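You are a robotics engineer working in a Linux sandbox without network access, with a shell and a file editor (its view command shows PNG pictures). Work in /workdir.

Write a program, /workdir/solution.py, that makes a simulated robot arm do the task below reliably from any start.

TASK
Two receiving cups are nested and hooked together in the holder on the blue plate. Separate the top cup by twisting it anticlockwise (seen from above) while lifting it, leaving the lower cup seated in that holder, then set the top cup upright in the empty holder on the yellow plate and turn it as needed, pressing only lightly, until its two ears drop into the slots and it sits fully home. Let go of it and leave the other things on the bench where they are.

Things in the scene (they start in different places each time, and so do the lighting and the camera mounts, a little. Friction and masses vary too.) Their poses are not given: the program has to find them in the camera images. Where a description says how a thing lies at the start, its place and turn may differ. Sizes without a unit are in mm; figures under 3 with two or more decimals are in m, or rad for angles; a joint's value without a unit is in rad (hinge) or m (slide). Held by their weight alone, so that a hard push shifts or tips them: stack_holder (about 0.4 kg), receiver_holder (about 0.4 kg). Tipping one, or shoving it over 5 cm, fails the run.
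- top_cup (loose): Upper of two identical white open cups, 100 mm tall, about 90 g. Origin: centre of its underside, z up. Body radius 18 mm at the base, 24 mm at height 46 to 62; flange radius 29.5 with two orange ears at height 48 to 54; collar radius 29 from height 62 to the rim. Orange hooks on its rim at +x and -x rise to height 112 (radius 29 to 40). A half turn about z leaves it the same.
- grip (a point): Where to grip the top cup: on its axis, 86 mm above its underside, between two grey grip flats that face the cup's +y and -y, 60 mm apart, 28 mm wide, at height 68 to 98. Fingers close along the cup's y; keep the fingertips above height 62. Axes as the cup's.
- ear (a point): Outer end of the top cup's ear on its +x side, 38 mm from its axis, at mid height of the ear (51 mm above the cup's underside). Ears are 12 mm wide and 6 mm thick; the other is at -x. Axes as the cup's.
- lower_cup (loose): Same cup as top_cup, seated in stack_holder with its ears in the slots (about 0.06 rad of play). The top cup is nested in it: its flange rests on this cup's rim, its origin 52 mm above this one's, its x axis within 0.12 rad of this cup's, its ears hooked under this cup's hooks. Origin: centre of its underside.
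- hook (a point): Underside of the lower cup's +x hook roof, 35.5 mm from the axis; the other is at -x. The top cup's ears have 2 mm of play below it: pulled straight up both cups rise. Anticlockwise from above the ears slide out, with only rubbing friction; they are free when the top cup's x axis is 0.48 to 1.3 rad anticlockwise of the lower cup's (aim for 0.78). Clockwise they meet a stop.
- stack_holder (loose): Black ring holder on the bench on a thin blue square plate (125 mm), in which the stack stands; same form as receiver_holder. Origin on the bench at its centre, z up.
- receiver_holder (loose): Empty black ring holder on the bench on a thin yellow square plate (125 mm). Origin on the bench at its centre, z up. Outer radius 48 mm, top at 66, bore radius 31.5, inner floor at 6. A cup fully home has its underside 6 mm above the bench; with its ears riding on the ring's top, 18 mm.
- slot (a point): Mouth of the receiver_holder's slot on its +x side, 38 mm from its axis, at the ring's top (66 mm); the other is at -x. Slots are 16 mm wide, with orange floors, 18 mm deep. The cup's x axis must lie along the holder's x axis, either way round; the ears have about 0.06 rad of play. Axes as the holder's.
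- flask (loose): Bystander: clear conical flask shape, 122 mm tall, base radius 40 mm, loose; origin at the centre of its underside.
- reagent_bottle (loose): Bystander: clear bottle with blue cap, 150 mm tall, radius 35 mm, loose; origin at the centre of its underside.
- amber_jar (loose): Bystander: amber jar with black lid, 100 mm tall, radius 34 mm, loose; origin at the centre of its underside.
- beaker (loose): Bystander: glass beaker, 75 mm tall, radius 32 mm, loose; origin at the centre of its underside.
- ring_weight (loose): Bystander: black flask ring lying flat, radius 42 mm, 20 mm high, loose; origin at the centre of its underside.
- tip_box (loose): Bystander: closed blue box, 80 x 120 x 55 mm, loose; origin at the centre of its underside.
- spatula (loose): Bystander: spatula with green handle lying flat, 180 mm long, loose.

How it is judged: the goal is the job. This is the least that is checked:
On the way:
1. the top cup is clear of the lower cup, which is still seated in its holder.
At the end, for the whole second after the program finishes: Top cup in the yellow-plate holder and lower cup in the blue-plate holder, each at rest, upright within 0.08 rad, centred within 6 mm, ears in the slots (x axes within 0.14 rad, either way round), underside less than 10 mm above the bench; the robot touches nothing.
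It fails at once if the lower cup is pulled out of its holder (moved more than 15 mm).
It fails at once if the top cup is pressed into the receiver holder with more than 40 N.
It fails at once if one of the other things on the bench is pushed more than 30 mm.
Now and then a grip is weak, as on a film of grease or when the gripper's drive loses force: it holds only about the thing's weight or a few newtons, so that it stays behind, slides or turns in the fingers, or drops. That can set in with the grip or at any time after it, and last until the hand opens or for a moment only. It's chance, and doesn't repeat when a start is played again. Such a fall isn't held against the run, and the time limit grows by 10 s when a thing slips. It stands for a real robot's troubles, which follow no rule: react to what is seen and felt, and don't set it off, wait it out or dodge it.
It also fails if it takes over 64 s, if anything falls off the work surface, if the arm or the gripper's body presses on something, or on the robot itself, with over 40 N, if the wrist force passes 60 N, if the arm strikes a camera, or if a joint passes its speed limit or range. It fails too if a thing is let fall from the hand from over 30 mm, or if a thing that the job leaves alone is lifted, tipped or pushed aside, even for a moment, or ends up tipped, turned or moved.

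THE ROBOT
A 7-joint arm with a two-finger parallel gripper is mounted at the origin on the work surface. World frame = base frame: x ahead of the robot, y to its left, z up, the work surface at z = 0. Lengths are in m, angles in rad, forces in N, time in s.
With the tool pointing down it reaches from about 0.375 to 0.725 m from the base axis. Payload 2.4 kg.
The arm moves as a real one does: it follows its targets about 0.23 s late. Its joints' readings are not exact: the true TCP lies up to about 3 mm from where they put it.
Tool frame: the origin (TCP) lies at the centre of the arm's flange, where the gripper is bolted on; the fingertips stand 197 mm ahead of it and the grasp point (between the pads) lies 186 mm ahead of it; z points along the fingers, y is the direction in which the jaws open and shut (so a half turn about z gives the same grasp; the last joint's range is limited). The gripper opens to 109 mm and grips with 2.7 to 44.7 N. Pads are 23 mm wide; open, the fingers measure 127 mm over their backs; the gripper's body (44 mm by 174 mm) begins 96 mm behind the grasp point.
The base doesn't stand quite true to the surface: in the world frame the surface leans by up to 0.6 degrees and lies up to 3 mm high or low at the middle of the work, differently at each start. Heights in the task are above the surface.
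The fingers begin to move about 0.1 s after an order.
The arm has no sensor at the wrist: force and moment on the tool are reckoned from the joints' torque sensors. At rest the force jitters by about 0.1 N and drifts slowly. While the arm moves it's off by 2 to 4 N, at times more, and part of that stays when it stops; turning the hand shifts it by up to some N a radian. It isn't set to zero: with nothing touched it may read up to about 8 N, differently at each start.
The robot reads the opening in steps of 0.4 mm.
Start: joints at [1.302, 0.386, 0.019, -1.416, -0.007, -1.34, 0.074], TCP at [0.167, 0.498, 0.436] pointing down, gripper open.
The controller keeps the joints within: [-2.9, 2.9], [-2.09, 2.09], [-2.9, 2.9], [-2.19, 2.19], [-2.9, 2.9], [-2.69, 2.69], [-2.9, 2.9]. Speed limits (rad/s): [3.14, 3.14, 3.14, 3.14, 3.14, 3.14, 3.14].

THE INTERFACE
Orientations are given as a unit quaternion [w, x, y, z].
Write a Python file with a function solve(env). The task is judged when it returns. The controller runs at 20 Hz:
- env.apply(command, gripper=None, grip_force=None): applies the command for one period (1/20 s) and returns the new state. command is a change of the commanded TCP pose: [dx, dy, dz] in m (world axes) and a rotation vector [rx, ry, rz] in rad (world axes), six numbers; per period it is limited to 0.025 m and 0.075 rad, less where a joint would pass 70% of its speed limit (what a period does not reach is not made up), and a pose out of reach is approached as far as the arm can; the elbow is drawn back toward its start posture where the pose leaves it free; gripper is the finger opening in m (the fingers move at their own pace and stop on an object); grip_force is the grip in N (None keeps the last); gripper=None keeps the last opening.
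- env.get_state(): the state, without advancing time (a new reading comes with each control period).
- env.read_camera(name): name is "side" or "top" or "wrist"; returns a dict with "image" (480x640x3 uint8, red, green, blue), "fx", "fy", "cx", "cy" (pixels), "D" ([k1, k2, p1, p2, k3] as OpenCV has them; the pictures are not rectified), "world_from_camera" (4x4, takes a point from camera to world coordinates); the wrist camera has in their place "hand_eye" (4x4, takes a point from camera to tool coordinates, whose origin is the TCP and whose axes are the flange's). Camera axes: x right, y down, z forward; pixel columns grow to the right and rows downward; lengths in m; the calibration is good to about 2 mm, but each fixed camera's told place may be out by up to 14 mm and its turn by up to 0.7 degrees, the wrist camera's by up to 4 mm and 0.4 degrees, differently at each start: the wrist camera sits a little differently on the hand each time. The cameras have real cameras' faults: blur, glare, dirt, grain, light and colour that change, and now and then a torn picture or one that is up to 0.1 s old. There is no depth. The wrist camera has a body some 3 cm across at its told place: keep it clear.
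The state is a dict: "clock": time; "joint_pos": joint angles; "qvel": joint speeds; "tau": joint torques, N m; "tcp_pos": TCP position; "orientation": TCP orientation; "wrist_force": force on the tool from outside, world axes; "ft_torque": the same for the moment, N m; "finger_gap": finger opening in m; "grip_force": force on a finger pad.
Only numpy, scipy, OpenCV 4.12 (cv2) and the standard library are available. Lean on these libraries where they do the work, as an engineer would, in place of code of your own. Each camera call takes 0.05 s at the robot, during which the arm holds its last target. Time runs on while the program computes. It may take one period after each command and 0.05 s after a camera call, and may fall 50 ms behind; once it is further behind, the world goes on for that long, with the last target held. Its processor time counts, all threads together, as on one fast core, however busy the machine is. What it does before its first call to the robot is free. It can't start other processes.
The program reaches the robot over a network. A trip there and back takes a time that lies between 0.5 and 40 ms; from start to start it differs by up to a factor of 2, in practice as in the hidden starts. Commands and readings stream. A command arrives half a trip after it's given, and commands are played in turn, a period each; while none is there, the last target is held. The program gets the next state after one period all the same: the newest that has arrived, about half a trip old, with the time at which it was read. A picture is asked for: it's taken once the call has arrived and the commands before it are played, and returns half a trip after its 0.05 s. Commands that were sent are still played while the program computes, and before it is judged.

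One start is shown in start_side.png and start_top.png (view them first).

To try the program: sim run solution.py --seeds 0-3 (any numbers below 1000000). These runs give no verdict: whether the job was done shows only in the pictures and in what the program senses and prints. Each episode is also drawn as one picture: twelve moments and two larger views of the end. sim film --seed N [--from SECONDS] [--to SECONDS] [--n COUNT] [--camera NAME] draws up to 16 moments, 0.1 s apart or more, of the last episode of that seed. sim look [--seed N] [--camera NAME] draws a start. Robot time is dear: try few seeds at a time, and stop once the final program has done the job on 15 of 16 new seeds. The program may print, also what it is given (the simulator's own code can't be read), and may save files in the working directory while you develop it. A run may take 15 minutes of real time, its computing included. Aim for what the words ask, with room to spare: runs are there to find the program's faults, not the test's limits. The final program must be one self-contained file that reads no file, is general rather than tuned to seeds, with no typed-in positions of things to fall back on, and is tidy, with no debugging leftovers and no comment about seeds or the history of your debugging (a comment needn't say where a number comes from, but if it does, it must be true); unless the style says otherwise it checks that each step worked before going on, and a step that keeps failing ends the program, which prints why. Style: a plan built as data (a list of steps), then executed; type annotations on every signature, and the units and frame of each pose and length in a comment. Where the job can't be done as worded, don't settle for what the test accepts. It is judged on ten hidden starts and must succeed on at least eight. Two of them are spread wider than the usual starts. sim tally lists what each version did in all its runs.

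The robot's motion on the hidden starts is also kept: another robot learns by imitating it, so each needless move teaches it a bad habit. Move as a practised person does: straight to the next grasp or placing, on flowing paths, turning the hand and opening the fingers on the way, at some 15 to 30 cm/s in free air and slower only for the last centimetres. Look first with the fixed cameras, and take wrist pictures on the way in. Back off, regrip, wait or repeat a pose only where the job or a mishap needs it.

View /workdir/start_side.png

View /workdir/start_top.png

```bash
cd /workdir; ls -la; sim --help; sim run --help; sim look --help; sim film --help; python3 -V; nproc
```

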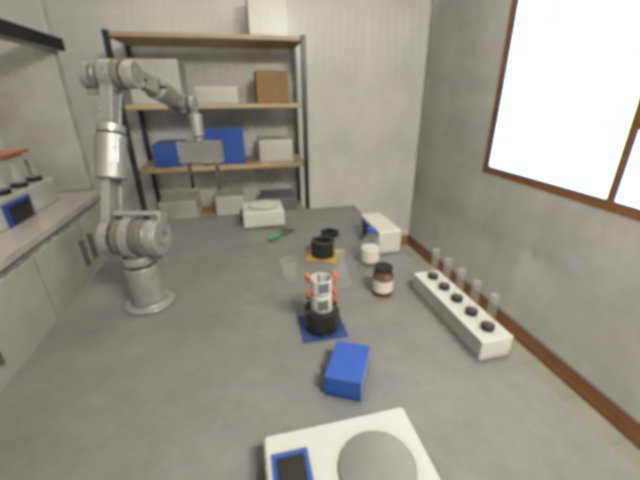

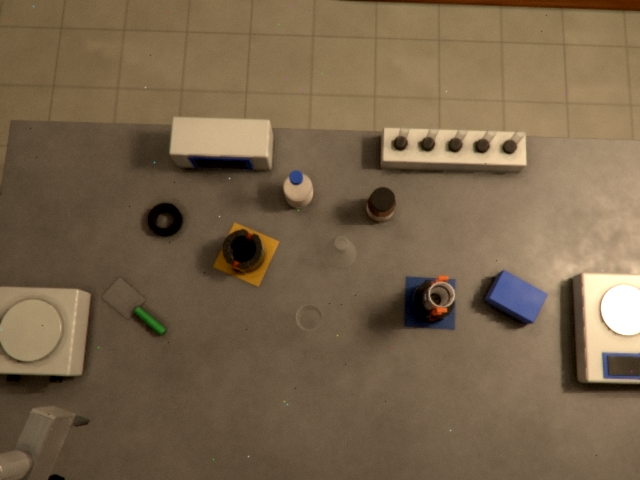

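```text
total 676
drwxr-xr-x  3 agent agent   4096 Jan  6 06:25 .
drwxr-xr-x 23 root  root    4096 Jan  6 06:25 ..
drwxr-xr-x  2 agent agent   4096 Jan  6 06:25 pics
-rw-r--r--  1 agent agent 288373 Jan  1  1970 start_side.png
-rw-r--r--  1 agent agent 388288 Jan  1  1970 start_top.png
usage: sim [-h] {run,look,film,tally} ...

positional arguments:
  {run,look,film,tally}

options:
  -h, --help            show this help message and exit
usage: sim run [-h] [--seeds SEEDS] [--film] program

positional arguments:
  program

options:
  -h, --help     show this help message and exit
  --seeds SEEDS
  --film
usage: sim look [-h] [--seed SEED] [--camera CAMERA]

options:
  -h, --help       show this help message and exit
  --seed SEED
  --camera CAMERA
usage: sim film [-h] [--seed SEED] [--from START] [--to STOP] [--n N]
                [--camera CAMERA]

options:
  -h, --help       show this help message and exit
  --seed SEED
  --from START
  --to STOP
  --n N
  --camera CAMERA
Python 3.13.15
4
```

```bash
cd /workdir; mkdir -p dev data; cat > dev/probe.py <<'E'
import numpy as np, cv2, pickle, time, os
def solve(env):
    s=env.get_state(); print(s)
    d={'s':s}
    for n in ['top','side','wrist']:
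        c=env.read_camera(n); d[n]=c
        print(n,{k:v for k,v in c.items() if k!='image'})
    i=len([f for f in os.listdir('/workdir/data') if f.startswith('probe')])
    pickle.dump(d,open(f'/workdir/data/probe{i}.pkl','wb'))
E
sim run dev/probe.py --seeds 0; ls data pics; sim look --seed 1; sim look --seed 2 --camera top
```

```text
seed 0: ran (1.47 s)
  peaks (forces smoothed over 0.04 s; joint_speed as a share of its limit): {'wrist_N': 0.01, 'joint_speed': 0.0}
  printed:
    {'clock': 0.0, 'joint_pos': array([ 1.30147687,  0.38573129,  0.02200373, -1.41927561, -0.00472809,
           -1.33778258,  0.07568621]), 'qvel': array([-0.00136735, -0.00076412, -0.00109433, -0.00022513,  0.00057243,
            0.00241812, -0.00053332]), 'tau': array([  0.66892912, -25.7107469 ,  -0.58949182,   8.59416022,
             0.03452739,  -0.61121731,  -0.0884473 ]), 'tcp_pos': array([0.16577794, 0.49788324, 0.43463698]), 'orientation': array([-0.00105178,  0.81175748,  0.58399153, -0.00160722]), 'wrist_force': array([ 1.72975328,  1.59746436, -2.5655783 ]), 'ft_torque': array([ 0.20347414, -0.39906926, -0.11187775]), 'grip_force': 0.0, 'finger_gap': 0.109028}
    top {'fx': 603.4666666666667, 'fy': 603.4666666666667, 'cx': 337.5, 'cy': 254.5666666666667, 'D': array([-0.0103,  0.    ,  0.    ,  0.    ,  0.    ]), 'world_from_camera': array([[-0.02771877, -0.97720397,  0.21048533,  0.30994444],
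           [-0.99958062,  0.028862  ,  0.00236082, -0.0197529 ],
           [-0.00838204, -0.21033162, -0.97759416,  1.46198593],
           [ 0.        ,  0.        ,  0.        ,  1.        ]])}
    side {'fx': 334.0, 'fy': 334.0, 'cx': 330.64285714285717, 'cy': 248.07142857142858, 'D': array([-0.0295,  0.    ,  0.    ,  0.    ,  0.    ]), 'world_from_camera': array([[ 9.72707256e-01, -9.21707004e-02,  2.12944019e-01,
             3.54927558e-01],
           [-2.32033964e-01, -3.89991803e-01,  8.91104165e-01,
            -1.03137274e+00],
           [ 9.12726958e-04, -9.16193733e-01, -4.00734589e-01,
             5.64740737e-01],
           [ 0.00000000e+00,  0.00000000e+00,  0.00000000e+00,
             1.00000000e+00]])}
    wrist {'fx': 438.21333333333337, 'fy': 439.48, 'cx': 319.5, 'cy': 239.5, 'D': array([-0.063,  0.06 ,  0.   ,  0.   ,  0.   ]), 'hand_eye': array([[-7.58437865e-04, -9.65368894e-01, -2.60887569e-01,
             7.73356763e-02],
           [ 9.99999712e-01, -7.41030450e-04, -1.65089893e-04,
             9.12151441e-03],
           [-3.39529848e-05, -2.60887619e-01,  9.65369178e-01,
             2.05704100e-02],
           [ 0.00000000e+00,  0.00000000e+00,  0.00000000e+00,
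             1.00000000e+00]])}
1 run
data:
probe0.pkl

pics:
picture: /workdir/pics/look_1.png
picture: /workdir/pics/look_2.png
```

View /workdir/pics/look_1.png

View /workdir/pics/look_2.png

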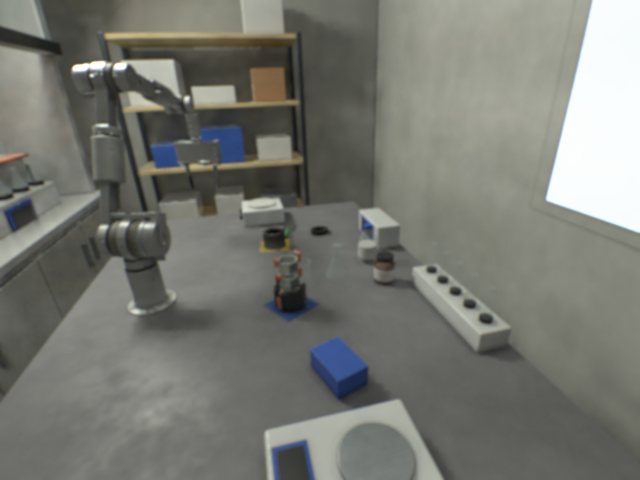

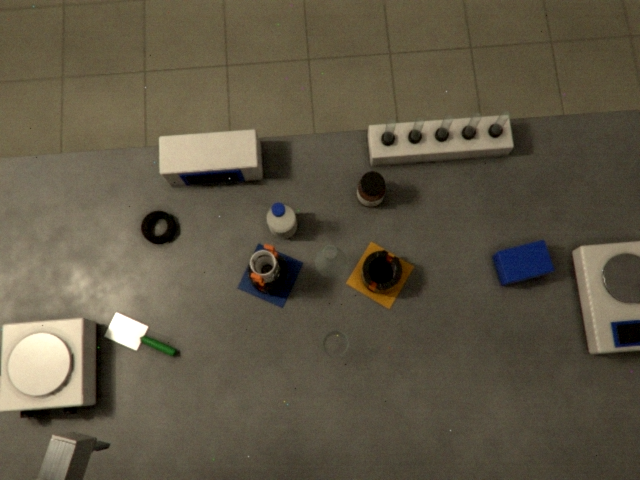

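```bash
cd /workdir; sed -i 's/; print(s)//; /print(n/d' dev/probe.py; sim run dev/probe.py --seeds 1-11 | grep -v peaks; ls data; cat > dev/mont.py <<'E'
import pickle,cv2,numpy as np
ims=[]
for i in range(12):
    d=pickle.load(open(f'data/probe{i}.pkl','rb'))
    im=d['top']['image'][100:420,80:560,::-1].copy(); ims.append(im)
    print(i,d['top']['world_from_camera'][:3,3].round(3),d['wrist']['hand_eye'][:3,3].round(4), d['top']['fx'],d['top']['cx'],d['wrist']['fx'],d['s']['wrist_force'].round(1))
cv2.imwrite('pics/m.png',np.vstack([np.hstack(ims[i:i+3]) for i in range(0,12,3)]))
E
python3 dev/mont.py
```

View /workdir/pics/m.png

```text
seed 1: ran (1.49 s)
seed 2: ran (1.47 s)
seed 3: ran (1.47 s)
seed 4: ran (1.48 s)
seed 5: ran (1.47 s)
seed 6: ran (1.49 s)
seed 7: ran (1.48 s)
seed 8: ran (1.47 s)
seed 9: ran (1.48 s)
seed 10: ran (1.47 s)
seed 11: ran (1.49 s)
11 run
probe0.pkl
probe1.pkl
probe10.pkl
probe11.pkl
probe2.pkl
probe3.pkl
probe4.pkl
probe5.pkl
probe6.pkl
probe7.pkl
probe8.pkl
probe9.pkl
0 [ 0.31  -0.02   1.462] [0.0773 0.0091 0.0206] 603.4666666666667 337.5 438.21333333333337 [ 1.7  1.6 -2.6]
1 [0.298 0.005 1.487] [0.0773 0.0091 0.0206] 603.4666666666667 337.5 438.21333333333337 [-0.1 -0.  -2.5]
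2 [0.295 0.003 1.476] [0.0773 0.0091 0.0206] 603.4666666666667 337.5 438.21333333333337 [-0.2 -2.8 -0.7]
3 [ 0.294 -0.01   1.479] [0.0773 0.0091 0.0206] 603.4666666666667 337.5 438.21333333333337 [-3.7 -1.1 -0.7]
4 [ 0.298 -0.005  1.482] [0.0773 0.0091 0.0206] 603.4666666666667 337.5 438.21333333333337 [1.1 0.8 1.7]
5 [ 0.331 -0.015  1.476] [0.0773 0.0091 0.0206] 603.4666666666667 337.5 438.21333333333337 [-0.1  2.7  0.2]
6 [ 2.970e-01 -1.000e-03  1.463e+00] [0.0773 0.0091 0.0206] 603.4666666666667 337.5 438.21333333333337 [-0.4 -1.6 -0.6]
7 [ 0.27  -0.024  1.46 ] [0.0773 0.0091 0.0206] 603.4666666666667 337.5 438.21333333333337 [ 0.7 -1.8 -0. ]
8 [0.323 0.005 1.477] [0.0773 0.0091 0.0206] 603.4666666666667 337.5 438.21333333333337 [-0.4 -1.   2. ]
9 [0.312 0.008 1.484] [0.0773 0.0091 0.0206] 603.4666666666667 337.5 438.21333333333337 [-0.7 -0.4 -0.2]
10 [ 0.334 -0.021  1.489] [0.0773 0.0091 0.0206] 603.4666666666667 337.5 438.21333333333337 [1.4 3.5 2. ]
11 [ 0.283 -0.004  1.484] [0.0773 0.0091 0.0206] 603.4666666666667 337.5 438.21333333333337 [-1.6  1.5 -1.8]
```

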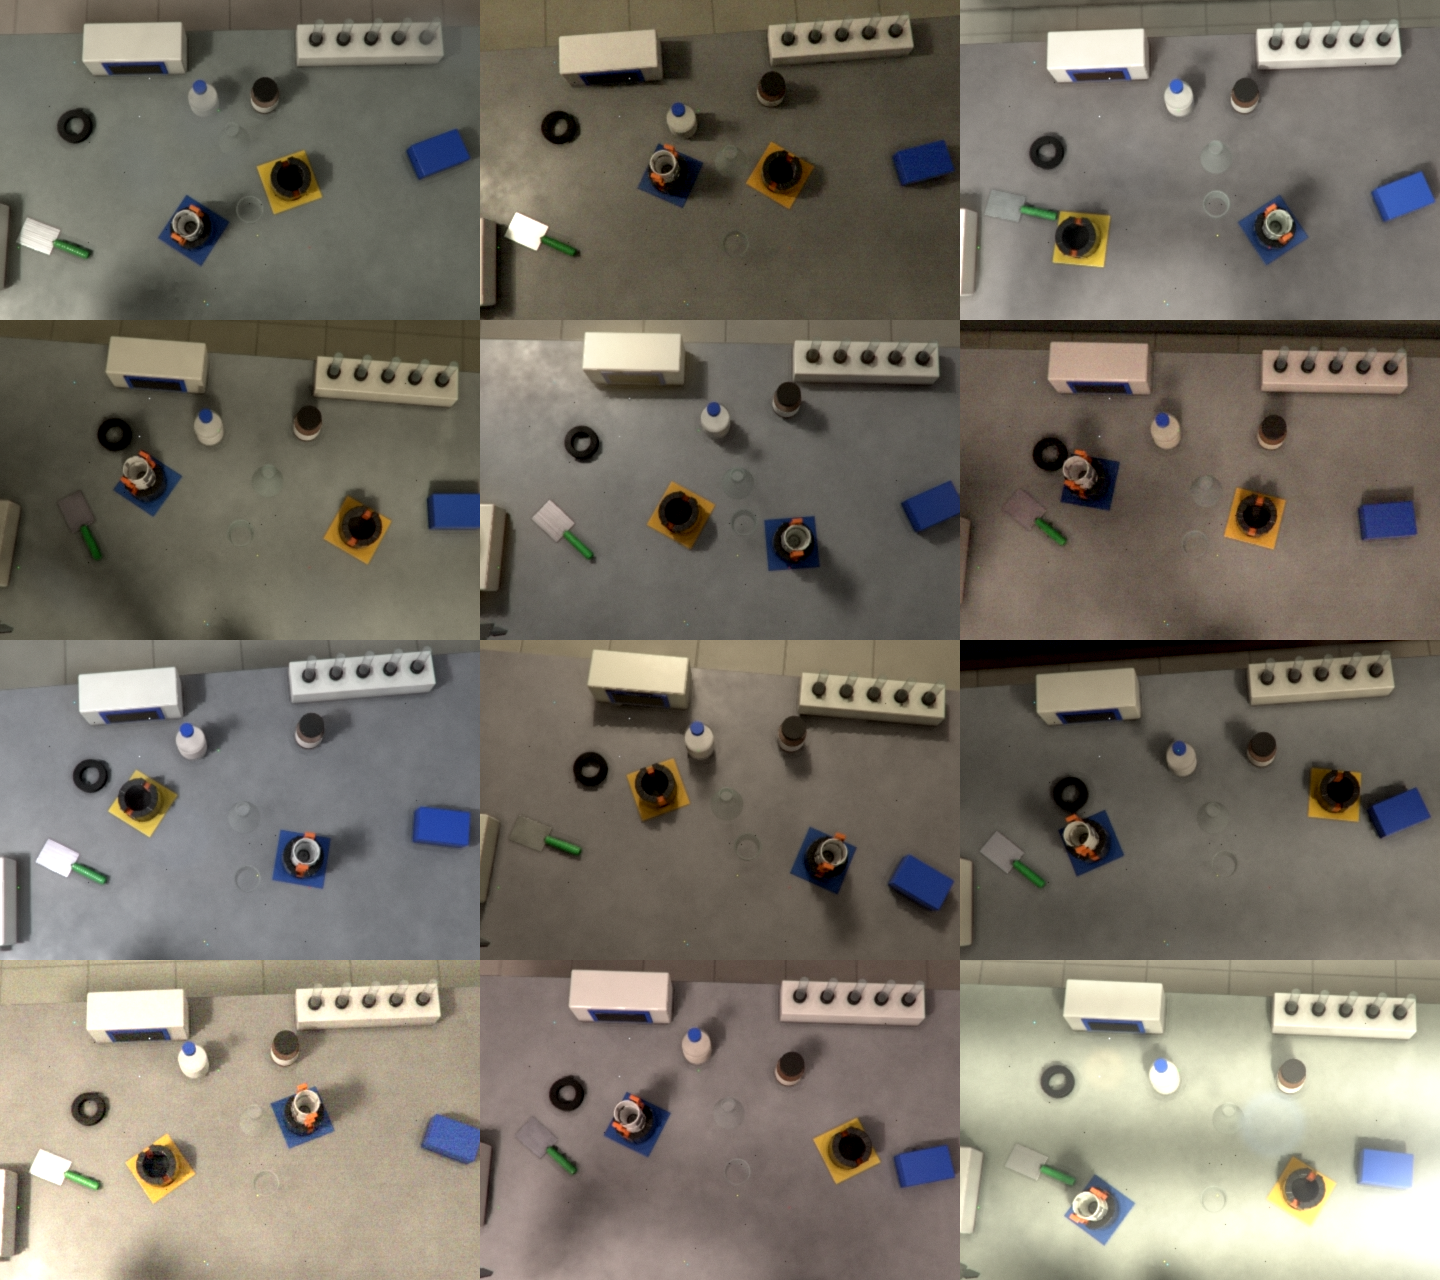

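```bash
cd /workdir; cat > dev/top.py <<'E'
import pickle,cv2,numpy as np,time
def ortho(c,x0,x1,y0,y1,res,z=0.0):
    xs=np.arange(x0,x1,res); ys=np.arange(y0,y1,res)
    X,Y=np.meshgrid(xs,ys)
    T=np.linalg.inv(c['world_from_camera'])
    P=np.stack([X,Y,np.full_like(X,z)],-1)@T[:3,:3].T+T[:3,3]
    u=P[...,0]/P[...,2]; v=P[...,1]/P[...,2]; r=u*u+v*v; k=1+c['D'][0]*r+c['D'][1]*r*r
    return cv2.remap(c['image'],(u*k*c['fx']+c['cx']).astype('f4'),(v*k*c['fy']+c['cy']).astype('f4'),cv2.INTER_CUBIC)
if __name__=='__main__':
  ims=[]
  for i in range(12):
    d=pickle.load(open(f'data/probe{i}.pkl','rb'))
    o=ortho(d['top'],.25,.85,-.5,.5,.002)
    l=np.log(cv2.GaussianBlur(o.astype('f4'),(0,0),1)+8); l-=np.median(l,axis=(0,1))
    by=l[...,2]-l[...,0]
    ims.append(np.hstack([o[...,::-1],cv2.cvtColor(np.clip(128+by*100,0,255).astype('u1'),cv2.COLOR_GRAY2BGR)]))
  cv2.imwrite('pics/m.png',np.vstack([np.hstack(ims[i:i+4]) for i in range(0,12,4)]))
E
python3 dev/top.py
```

View /workdir/pics/m.png

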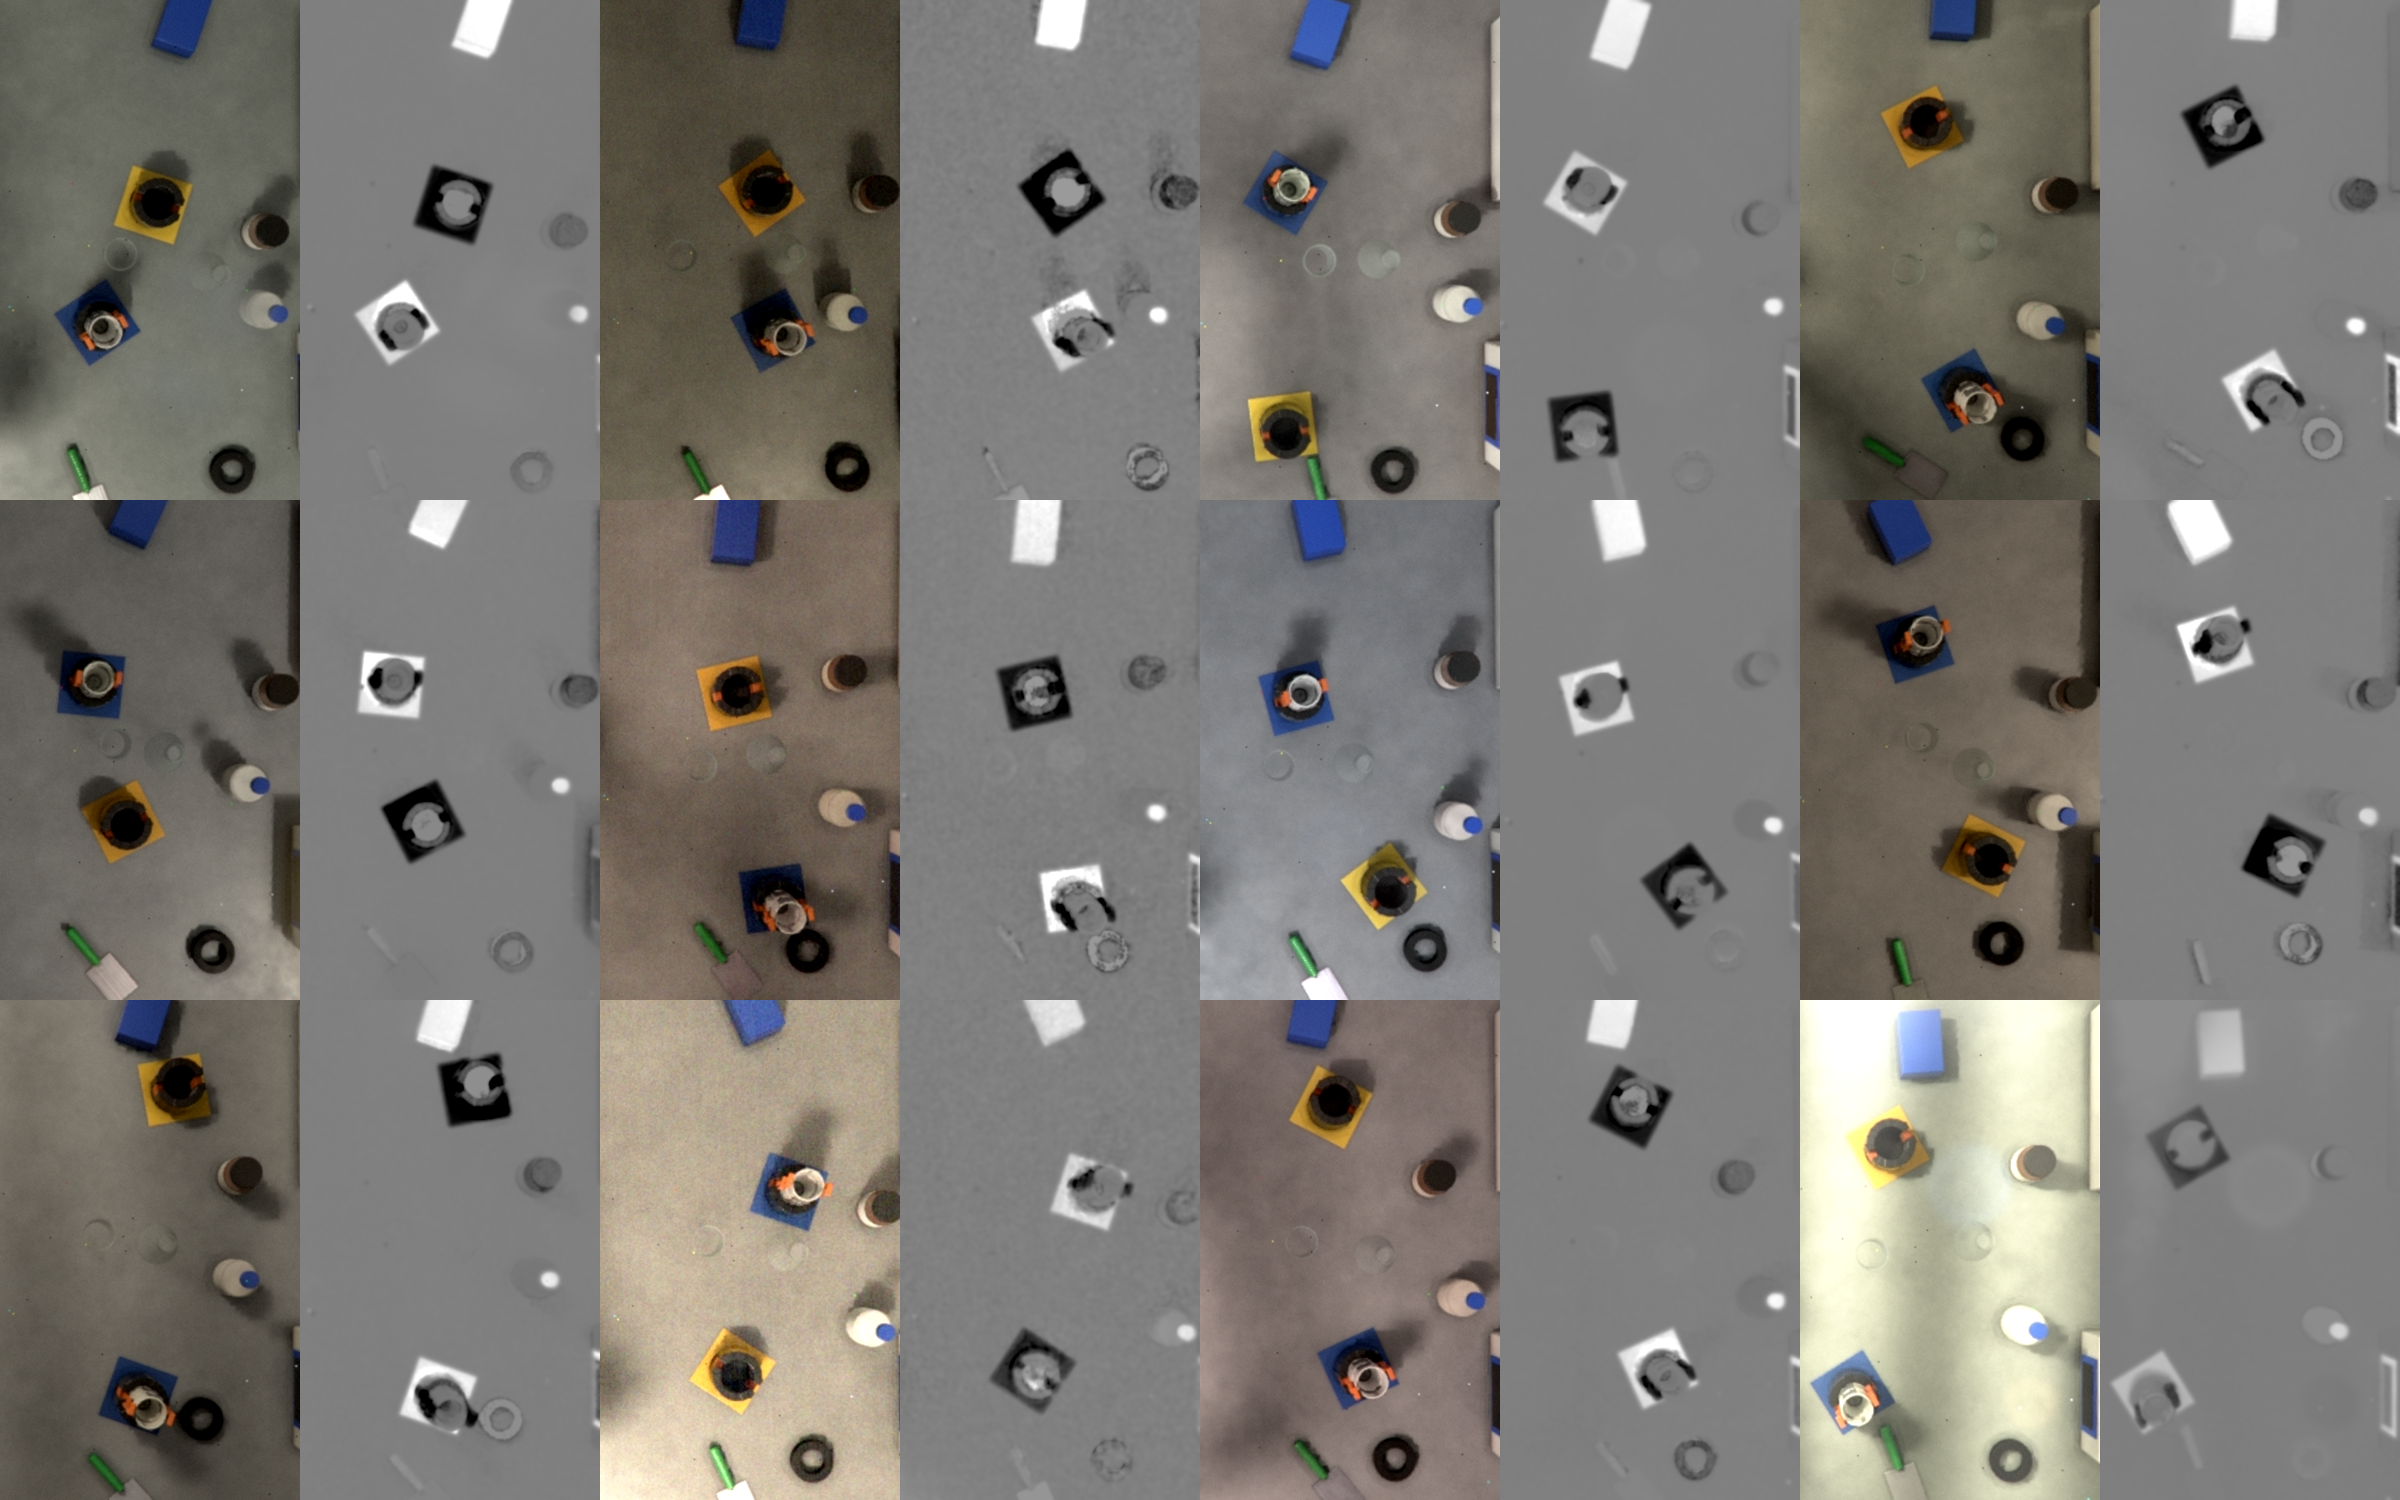

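```bash
cd /workdir; cat > dev/lib.py <<'E'
import numpy as np, cv2
from scipy.spatial.transform import Rotation as R
def project(c,Twc,P):
    T=np.linalg.inv(Twc); P=P@T[:3,:3].T+T[:3,3]
    u=P[...,0]/P[...,2]; v=P[...,1]/P[...,2]; r=u*u+v*v; k=1+c['D'][0]*r+c['D'][1]*r*r
    return np.stack([u*k*c['fx']+c['cx'],v*k*c['fy']+c['cy']],-1)
def coarse(c):
    res=.004; xs=np.arange(.2,.9,res); ys=np.arange(-.56,.56,res); X,Y=np.meshgrid(xs,ys)
    uv=project(c,c['world_from_camera'],np.stack([X,Y,0*X],-1)).astype('f4')
    l=np.log(cv2.GaussianBlur(c['image'],(0,0),1).astype('f4')+8)
    o=cv2.remap(l[...,2]-l[...,0],uv,None,cv2.INTER_LINEAR,borderMode=cv2.BORDER_REPLICATE); o-=np.median(o)
    g=np.arange(-25,26)*res; gx,gy=np.meshgrid(g,g)
    org=l[...,0]-l[...,1]
    out=[]
    for sg in (1,-1):
        f=np.clip(sg*o,0,.3); best=(-1,)
        for a in np.arange(-np.pi/4,np.pi/4,np.pi/48):
            d=np.maximum(abs(gx*np.cos(a)+gy*np.sin(a)),abs(-gx*np.sin(a)+gy*np.cos(a)))
            ins=np.clip((.0625-d)/res+.5,0,1); ring=np.hypot(gx,gy)>.052
            p=ins*ring; n=(1-ins)*(d<.078); core=np.hypot(gx,gy)<.03
            k=p/p.sum()-n/n.sum()-.5*core/core.sum()
            s=cv2.filter2D(f,-1,k.astype('f4')); _,m,_,(i,j)=cv2.minMaxLoc(s)
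            if m>best[0]: best=(m,xs[i],ys[j],a)
        m,x,y,a=best; sc=[]
        for b in (a,a+np.pi/2):
            z=.17 if sg>0 else .05
            pts=np.array([[x+s*.036*np.cos(b+e),y+s*.036*np.sin(b+e),z] for s in(1,-1) for e in(-.1,0,.1)])
            q=project(c,c['world_from_camera'],pts).round().astype(int); sc.append(org[q[:,1],q[:,0]].mean())
        if sc[1]>sc[0]: a+=np.pi/2
        out.append((x,y,(a+np.pi/2)%np.pi-np.pi/2,m,*sc))
    return out
def down(yaw): return R.from_euler('z',yaw)*R.from_euler('x',np.pi)
E
cat > dev/t.py <<'E'
import sys,pickle,time; sys.path.insert(0,'dev')
from lib import *
for i in range(12):
    d=pickle.load(open(f'data/probe{i}.pkl','rb')); t=time.time(); print(np.round(coarse(d['top']),3).tolist(),time.time()-t)
E
python3 dev/t.py
cat dev/lib.py > dev/ex.py; cat >> dev/ex.py <<'E'
import pickle,os
def solve(env):
    s=env.get_state(); top=env.read_camera('top'); (st,rc)=coarse(top)
    log=[];pics=[]
    cur={'p':s['tcp_pos'].copy(),'r':R.from_quat(s['orientation'],scalar_first=True)}
    def step(p,r,g=None,f=None):
        s=env.apply(np.r_[p-cur['p'],(r*cur['r'].inv()).as_rotvec()],g,f); cur['p']=p; cur['r']=r
        log.append((s,p,r.as_quat()))
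    def pic(tag):
        a=env.get_state(); c=env.read_camera('wrist'); b=env.get_state(); pics.append((tag,c,a,b))
    def move(p,yaw,T,g=None,f=None,every=0,hold=10):
        p0,r0=cur['p'],cur['r']; rv=(down(yaw)*r0.inv()).as_rotvec(); n=int(T*20); p=np.array(p)+[0,0,.186]
        for i in range(1,n+1):
            u=i/n; u=u**3*(10-15*u+6*u*u); step(p0+(p-p0)*u,R.from_rotvec(rv*u)*r0,g,f)
            if every and i%every==0: pic('mv')
        for i in range(hold): step(cur['p'],cur['r'],g,f)
    x,y,a=st[:3]
    move([x,y,.25],a,2.5,every=12); pic('hi')
    move([x,y,.2],a,.6); pic('mid')
    move([x,y,.144],a,1.); pic('low')
    move([x,y,.144],a,.5,g=.04,f=20); pic('closed')
    move([x,y,.145],a+.78,1.); pic('twisted')
    move([x,y,.28],a+.78,1.2); pic('up')
    x,y,a=rc[:3]
    move([x,y,.28],a,2.); pic('over')
    move([x,y,.17],a,1.); pic('over2')
    move([x,y,.125],a,1.); pic('over3')
    i=len([f for f in os.listdir('/workdir/data') if f.startswith('ex')])
    pickle.dump(dict(top=top,log=log,pics=pics,st=st,rc=rc),open(f'/workdir/data/ex{i}.pkl','wb'))
E
sim run dev/ex.py --seeds 0
cat > dev/show.py <<'E'
import sys,pickle,cv2,numpy as np
d=pickle.load(open(sys.argv[1],'rb'))
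ims=[]
for t,c,a,b in d['pics'][-12:]:
    im=c['image'][...,::-1].copy(); cv2.putText(im,t,(5,20),0,.7,(0,0,255),2); ims.append(im); print(t,a['clock'],b['clock'],b['tcp_pos'].round(4),b['finger_gap'],b['grip_force'],b['wrist_force'].round(1))
cv2.imwrite('pics/m.png',np.vstack([np.hstack(ims[i:i+3]) for i in range(0,12,3)]))
E
python3 dev/show.py data/ex0.pkl
```

View /workdir/pics/m.png

```text
[[0.444, 0.144, -0.589, 0.205, 0.552, 0.005], [0.56, -0.092, 0.327, 0.167, 0.724, 0.076]] 0.945162296295166
[[0.596, 0.164, -0.458, 0.163, 0.566, 0.084], [0.58, -0.116, -0.589, 0.145, 0.623, 0.234]] 0.7885527610778809
[[0.42, -0.116, 0.524, 0.22, 0.553, -0.01], [0.416, 0.352, -0.131, 0.157, 0.581, 0.039]] 0.761444091796875
[[0.572, 0.28, -0.524, 0.166, 0.673, 0.065], [0.496, -0.252, -0.458, 0.115, 0.76, 0.213]] 0.7343997955322266
[[0.432, -0.132, 0.065, 0.22, 0.611, -0.048], [0.5, 0.144, -0.458, 0.165, 0.944, 0.168]] 0.7309238910675049
[[0.596, 0.296, -0.131, 0.175, 0.715, 0.087], [0.52, -0.116, -0.196, 0.128, 0.747, 0.283]] 0.7371056079864502
[[0.44, -0.104, -0.262, 0.222, 0.613, -0.144], [0.62, 0.272, -0.654, 0.113, 0.614, 0.038]] 0.7460947036743164
[[0.48, -0.212, -0.327, 0.213, 0.563, -0.012], [0.62, 0.212, 0.458, 0.141, 0.605, 0.174]] 0.7445740699768066
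[[0.524, 0.288, 0.327, 0.178, 0.689, 0.101], [0.6, -0.324, -0.196, 0.125, 0.966, 0.255]] 0.7542953491210938
[[0.628, -0.116, 0.327, 0.183, 0.459, 0.095], [0.516, 0.24, 0.589, 0.196, 0.557, 0.031]] 0.7406005859375
[[0.564, 0.236, -0.393, 0.17, 0.631, 0.143], [0.512, -0.288, 0.458, 0.13, 1.053, 0.21]] 0.7528667449951172
[[0.356, 0.284, -0.589, 0.184, 0.343, 0.008], [0.428, -0.208, -0.524, 0.227, 0.375, 0.022]] 0.751105785369873
seed 0: ran (17.74 s, 0.22 s of it while the program computed)
  peaks (forces smoothed over 0.04 s; joint_speed as a share of its limit): {'wrist_N': 1.7, 'joint_speed': 0.38}
seed 0 drawn, picture: /workdir/pics/film_13_0.png
1 run
mv 1.5417 1.6083 [0.2655 0.3748 0.4367] 0.109028 0.0 [ 4.4  0.5 -4.1]
mv 2.2083 2.275 [0.3814 0.2244 0.4375] 0.109028 0.0 [ 3.9 -3.3 -2.8]
mv 2.875 2.9417 [0.4407 0.1475 0.4376] 0.109028 0.0 [ 6.6 -5.7 -2.4]
hi 3.5417 3.6083 [0.4454 0.1453 0.4373] 0.109028 0.0 [ 4.1 -7.  -3.8]
mid 4.7083 4.775 [0.4457 0.1441 0.3862] 0.109028 0.0 [ 5.4 -7.7 -2.1]
low 6.275 6.3417 [0.4454 0.1439 0.3306] 0.109028 0.0 [ 6.7 -6.3 -2.9]
closed 7.3417 7.4083 [0.4453 0.1436 0.3311] 0.060916 19.755057994475465 [ 5.1 -8.5 -4.6]
twisted 8.9083 8.975 [0.4448 0.1443 0.3325] 0.060916 19.735979312309176 [ 5.7 -2.7 -4.2]
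up 10.675 10.7417 [0.4453 0.1438 0.4671] 0.060916 19.739837542752596 [ 6.2 -1.7 -4.9]
over 13.2417 13.3083 [ 0.5616 -0.0905  0.4672] 0.060916 19.739872881831246 [ 4.8 -2.6 -4.2]
over2 14.8083 14.875 [ 0.5612 -0.0922  0.3575] 0.060916 19.740190698157676 [ 6.  -2.3 -3.7]
over3 16.375 16.4417 [ 0.5613 -0.0923  0.3123] 0.060916 19.739960471749498 [ 4.9 -0.8 -2.9]
```

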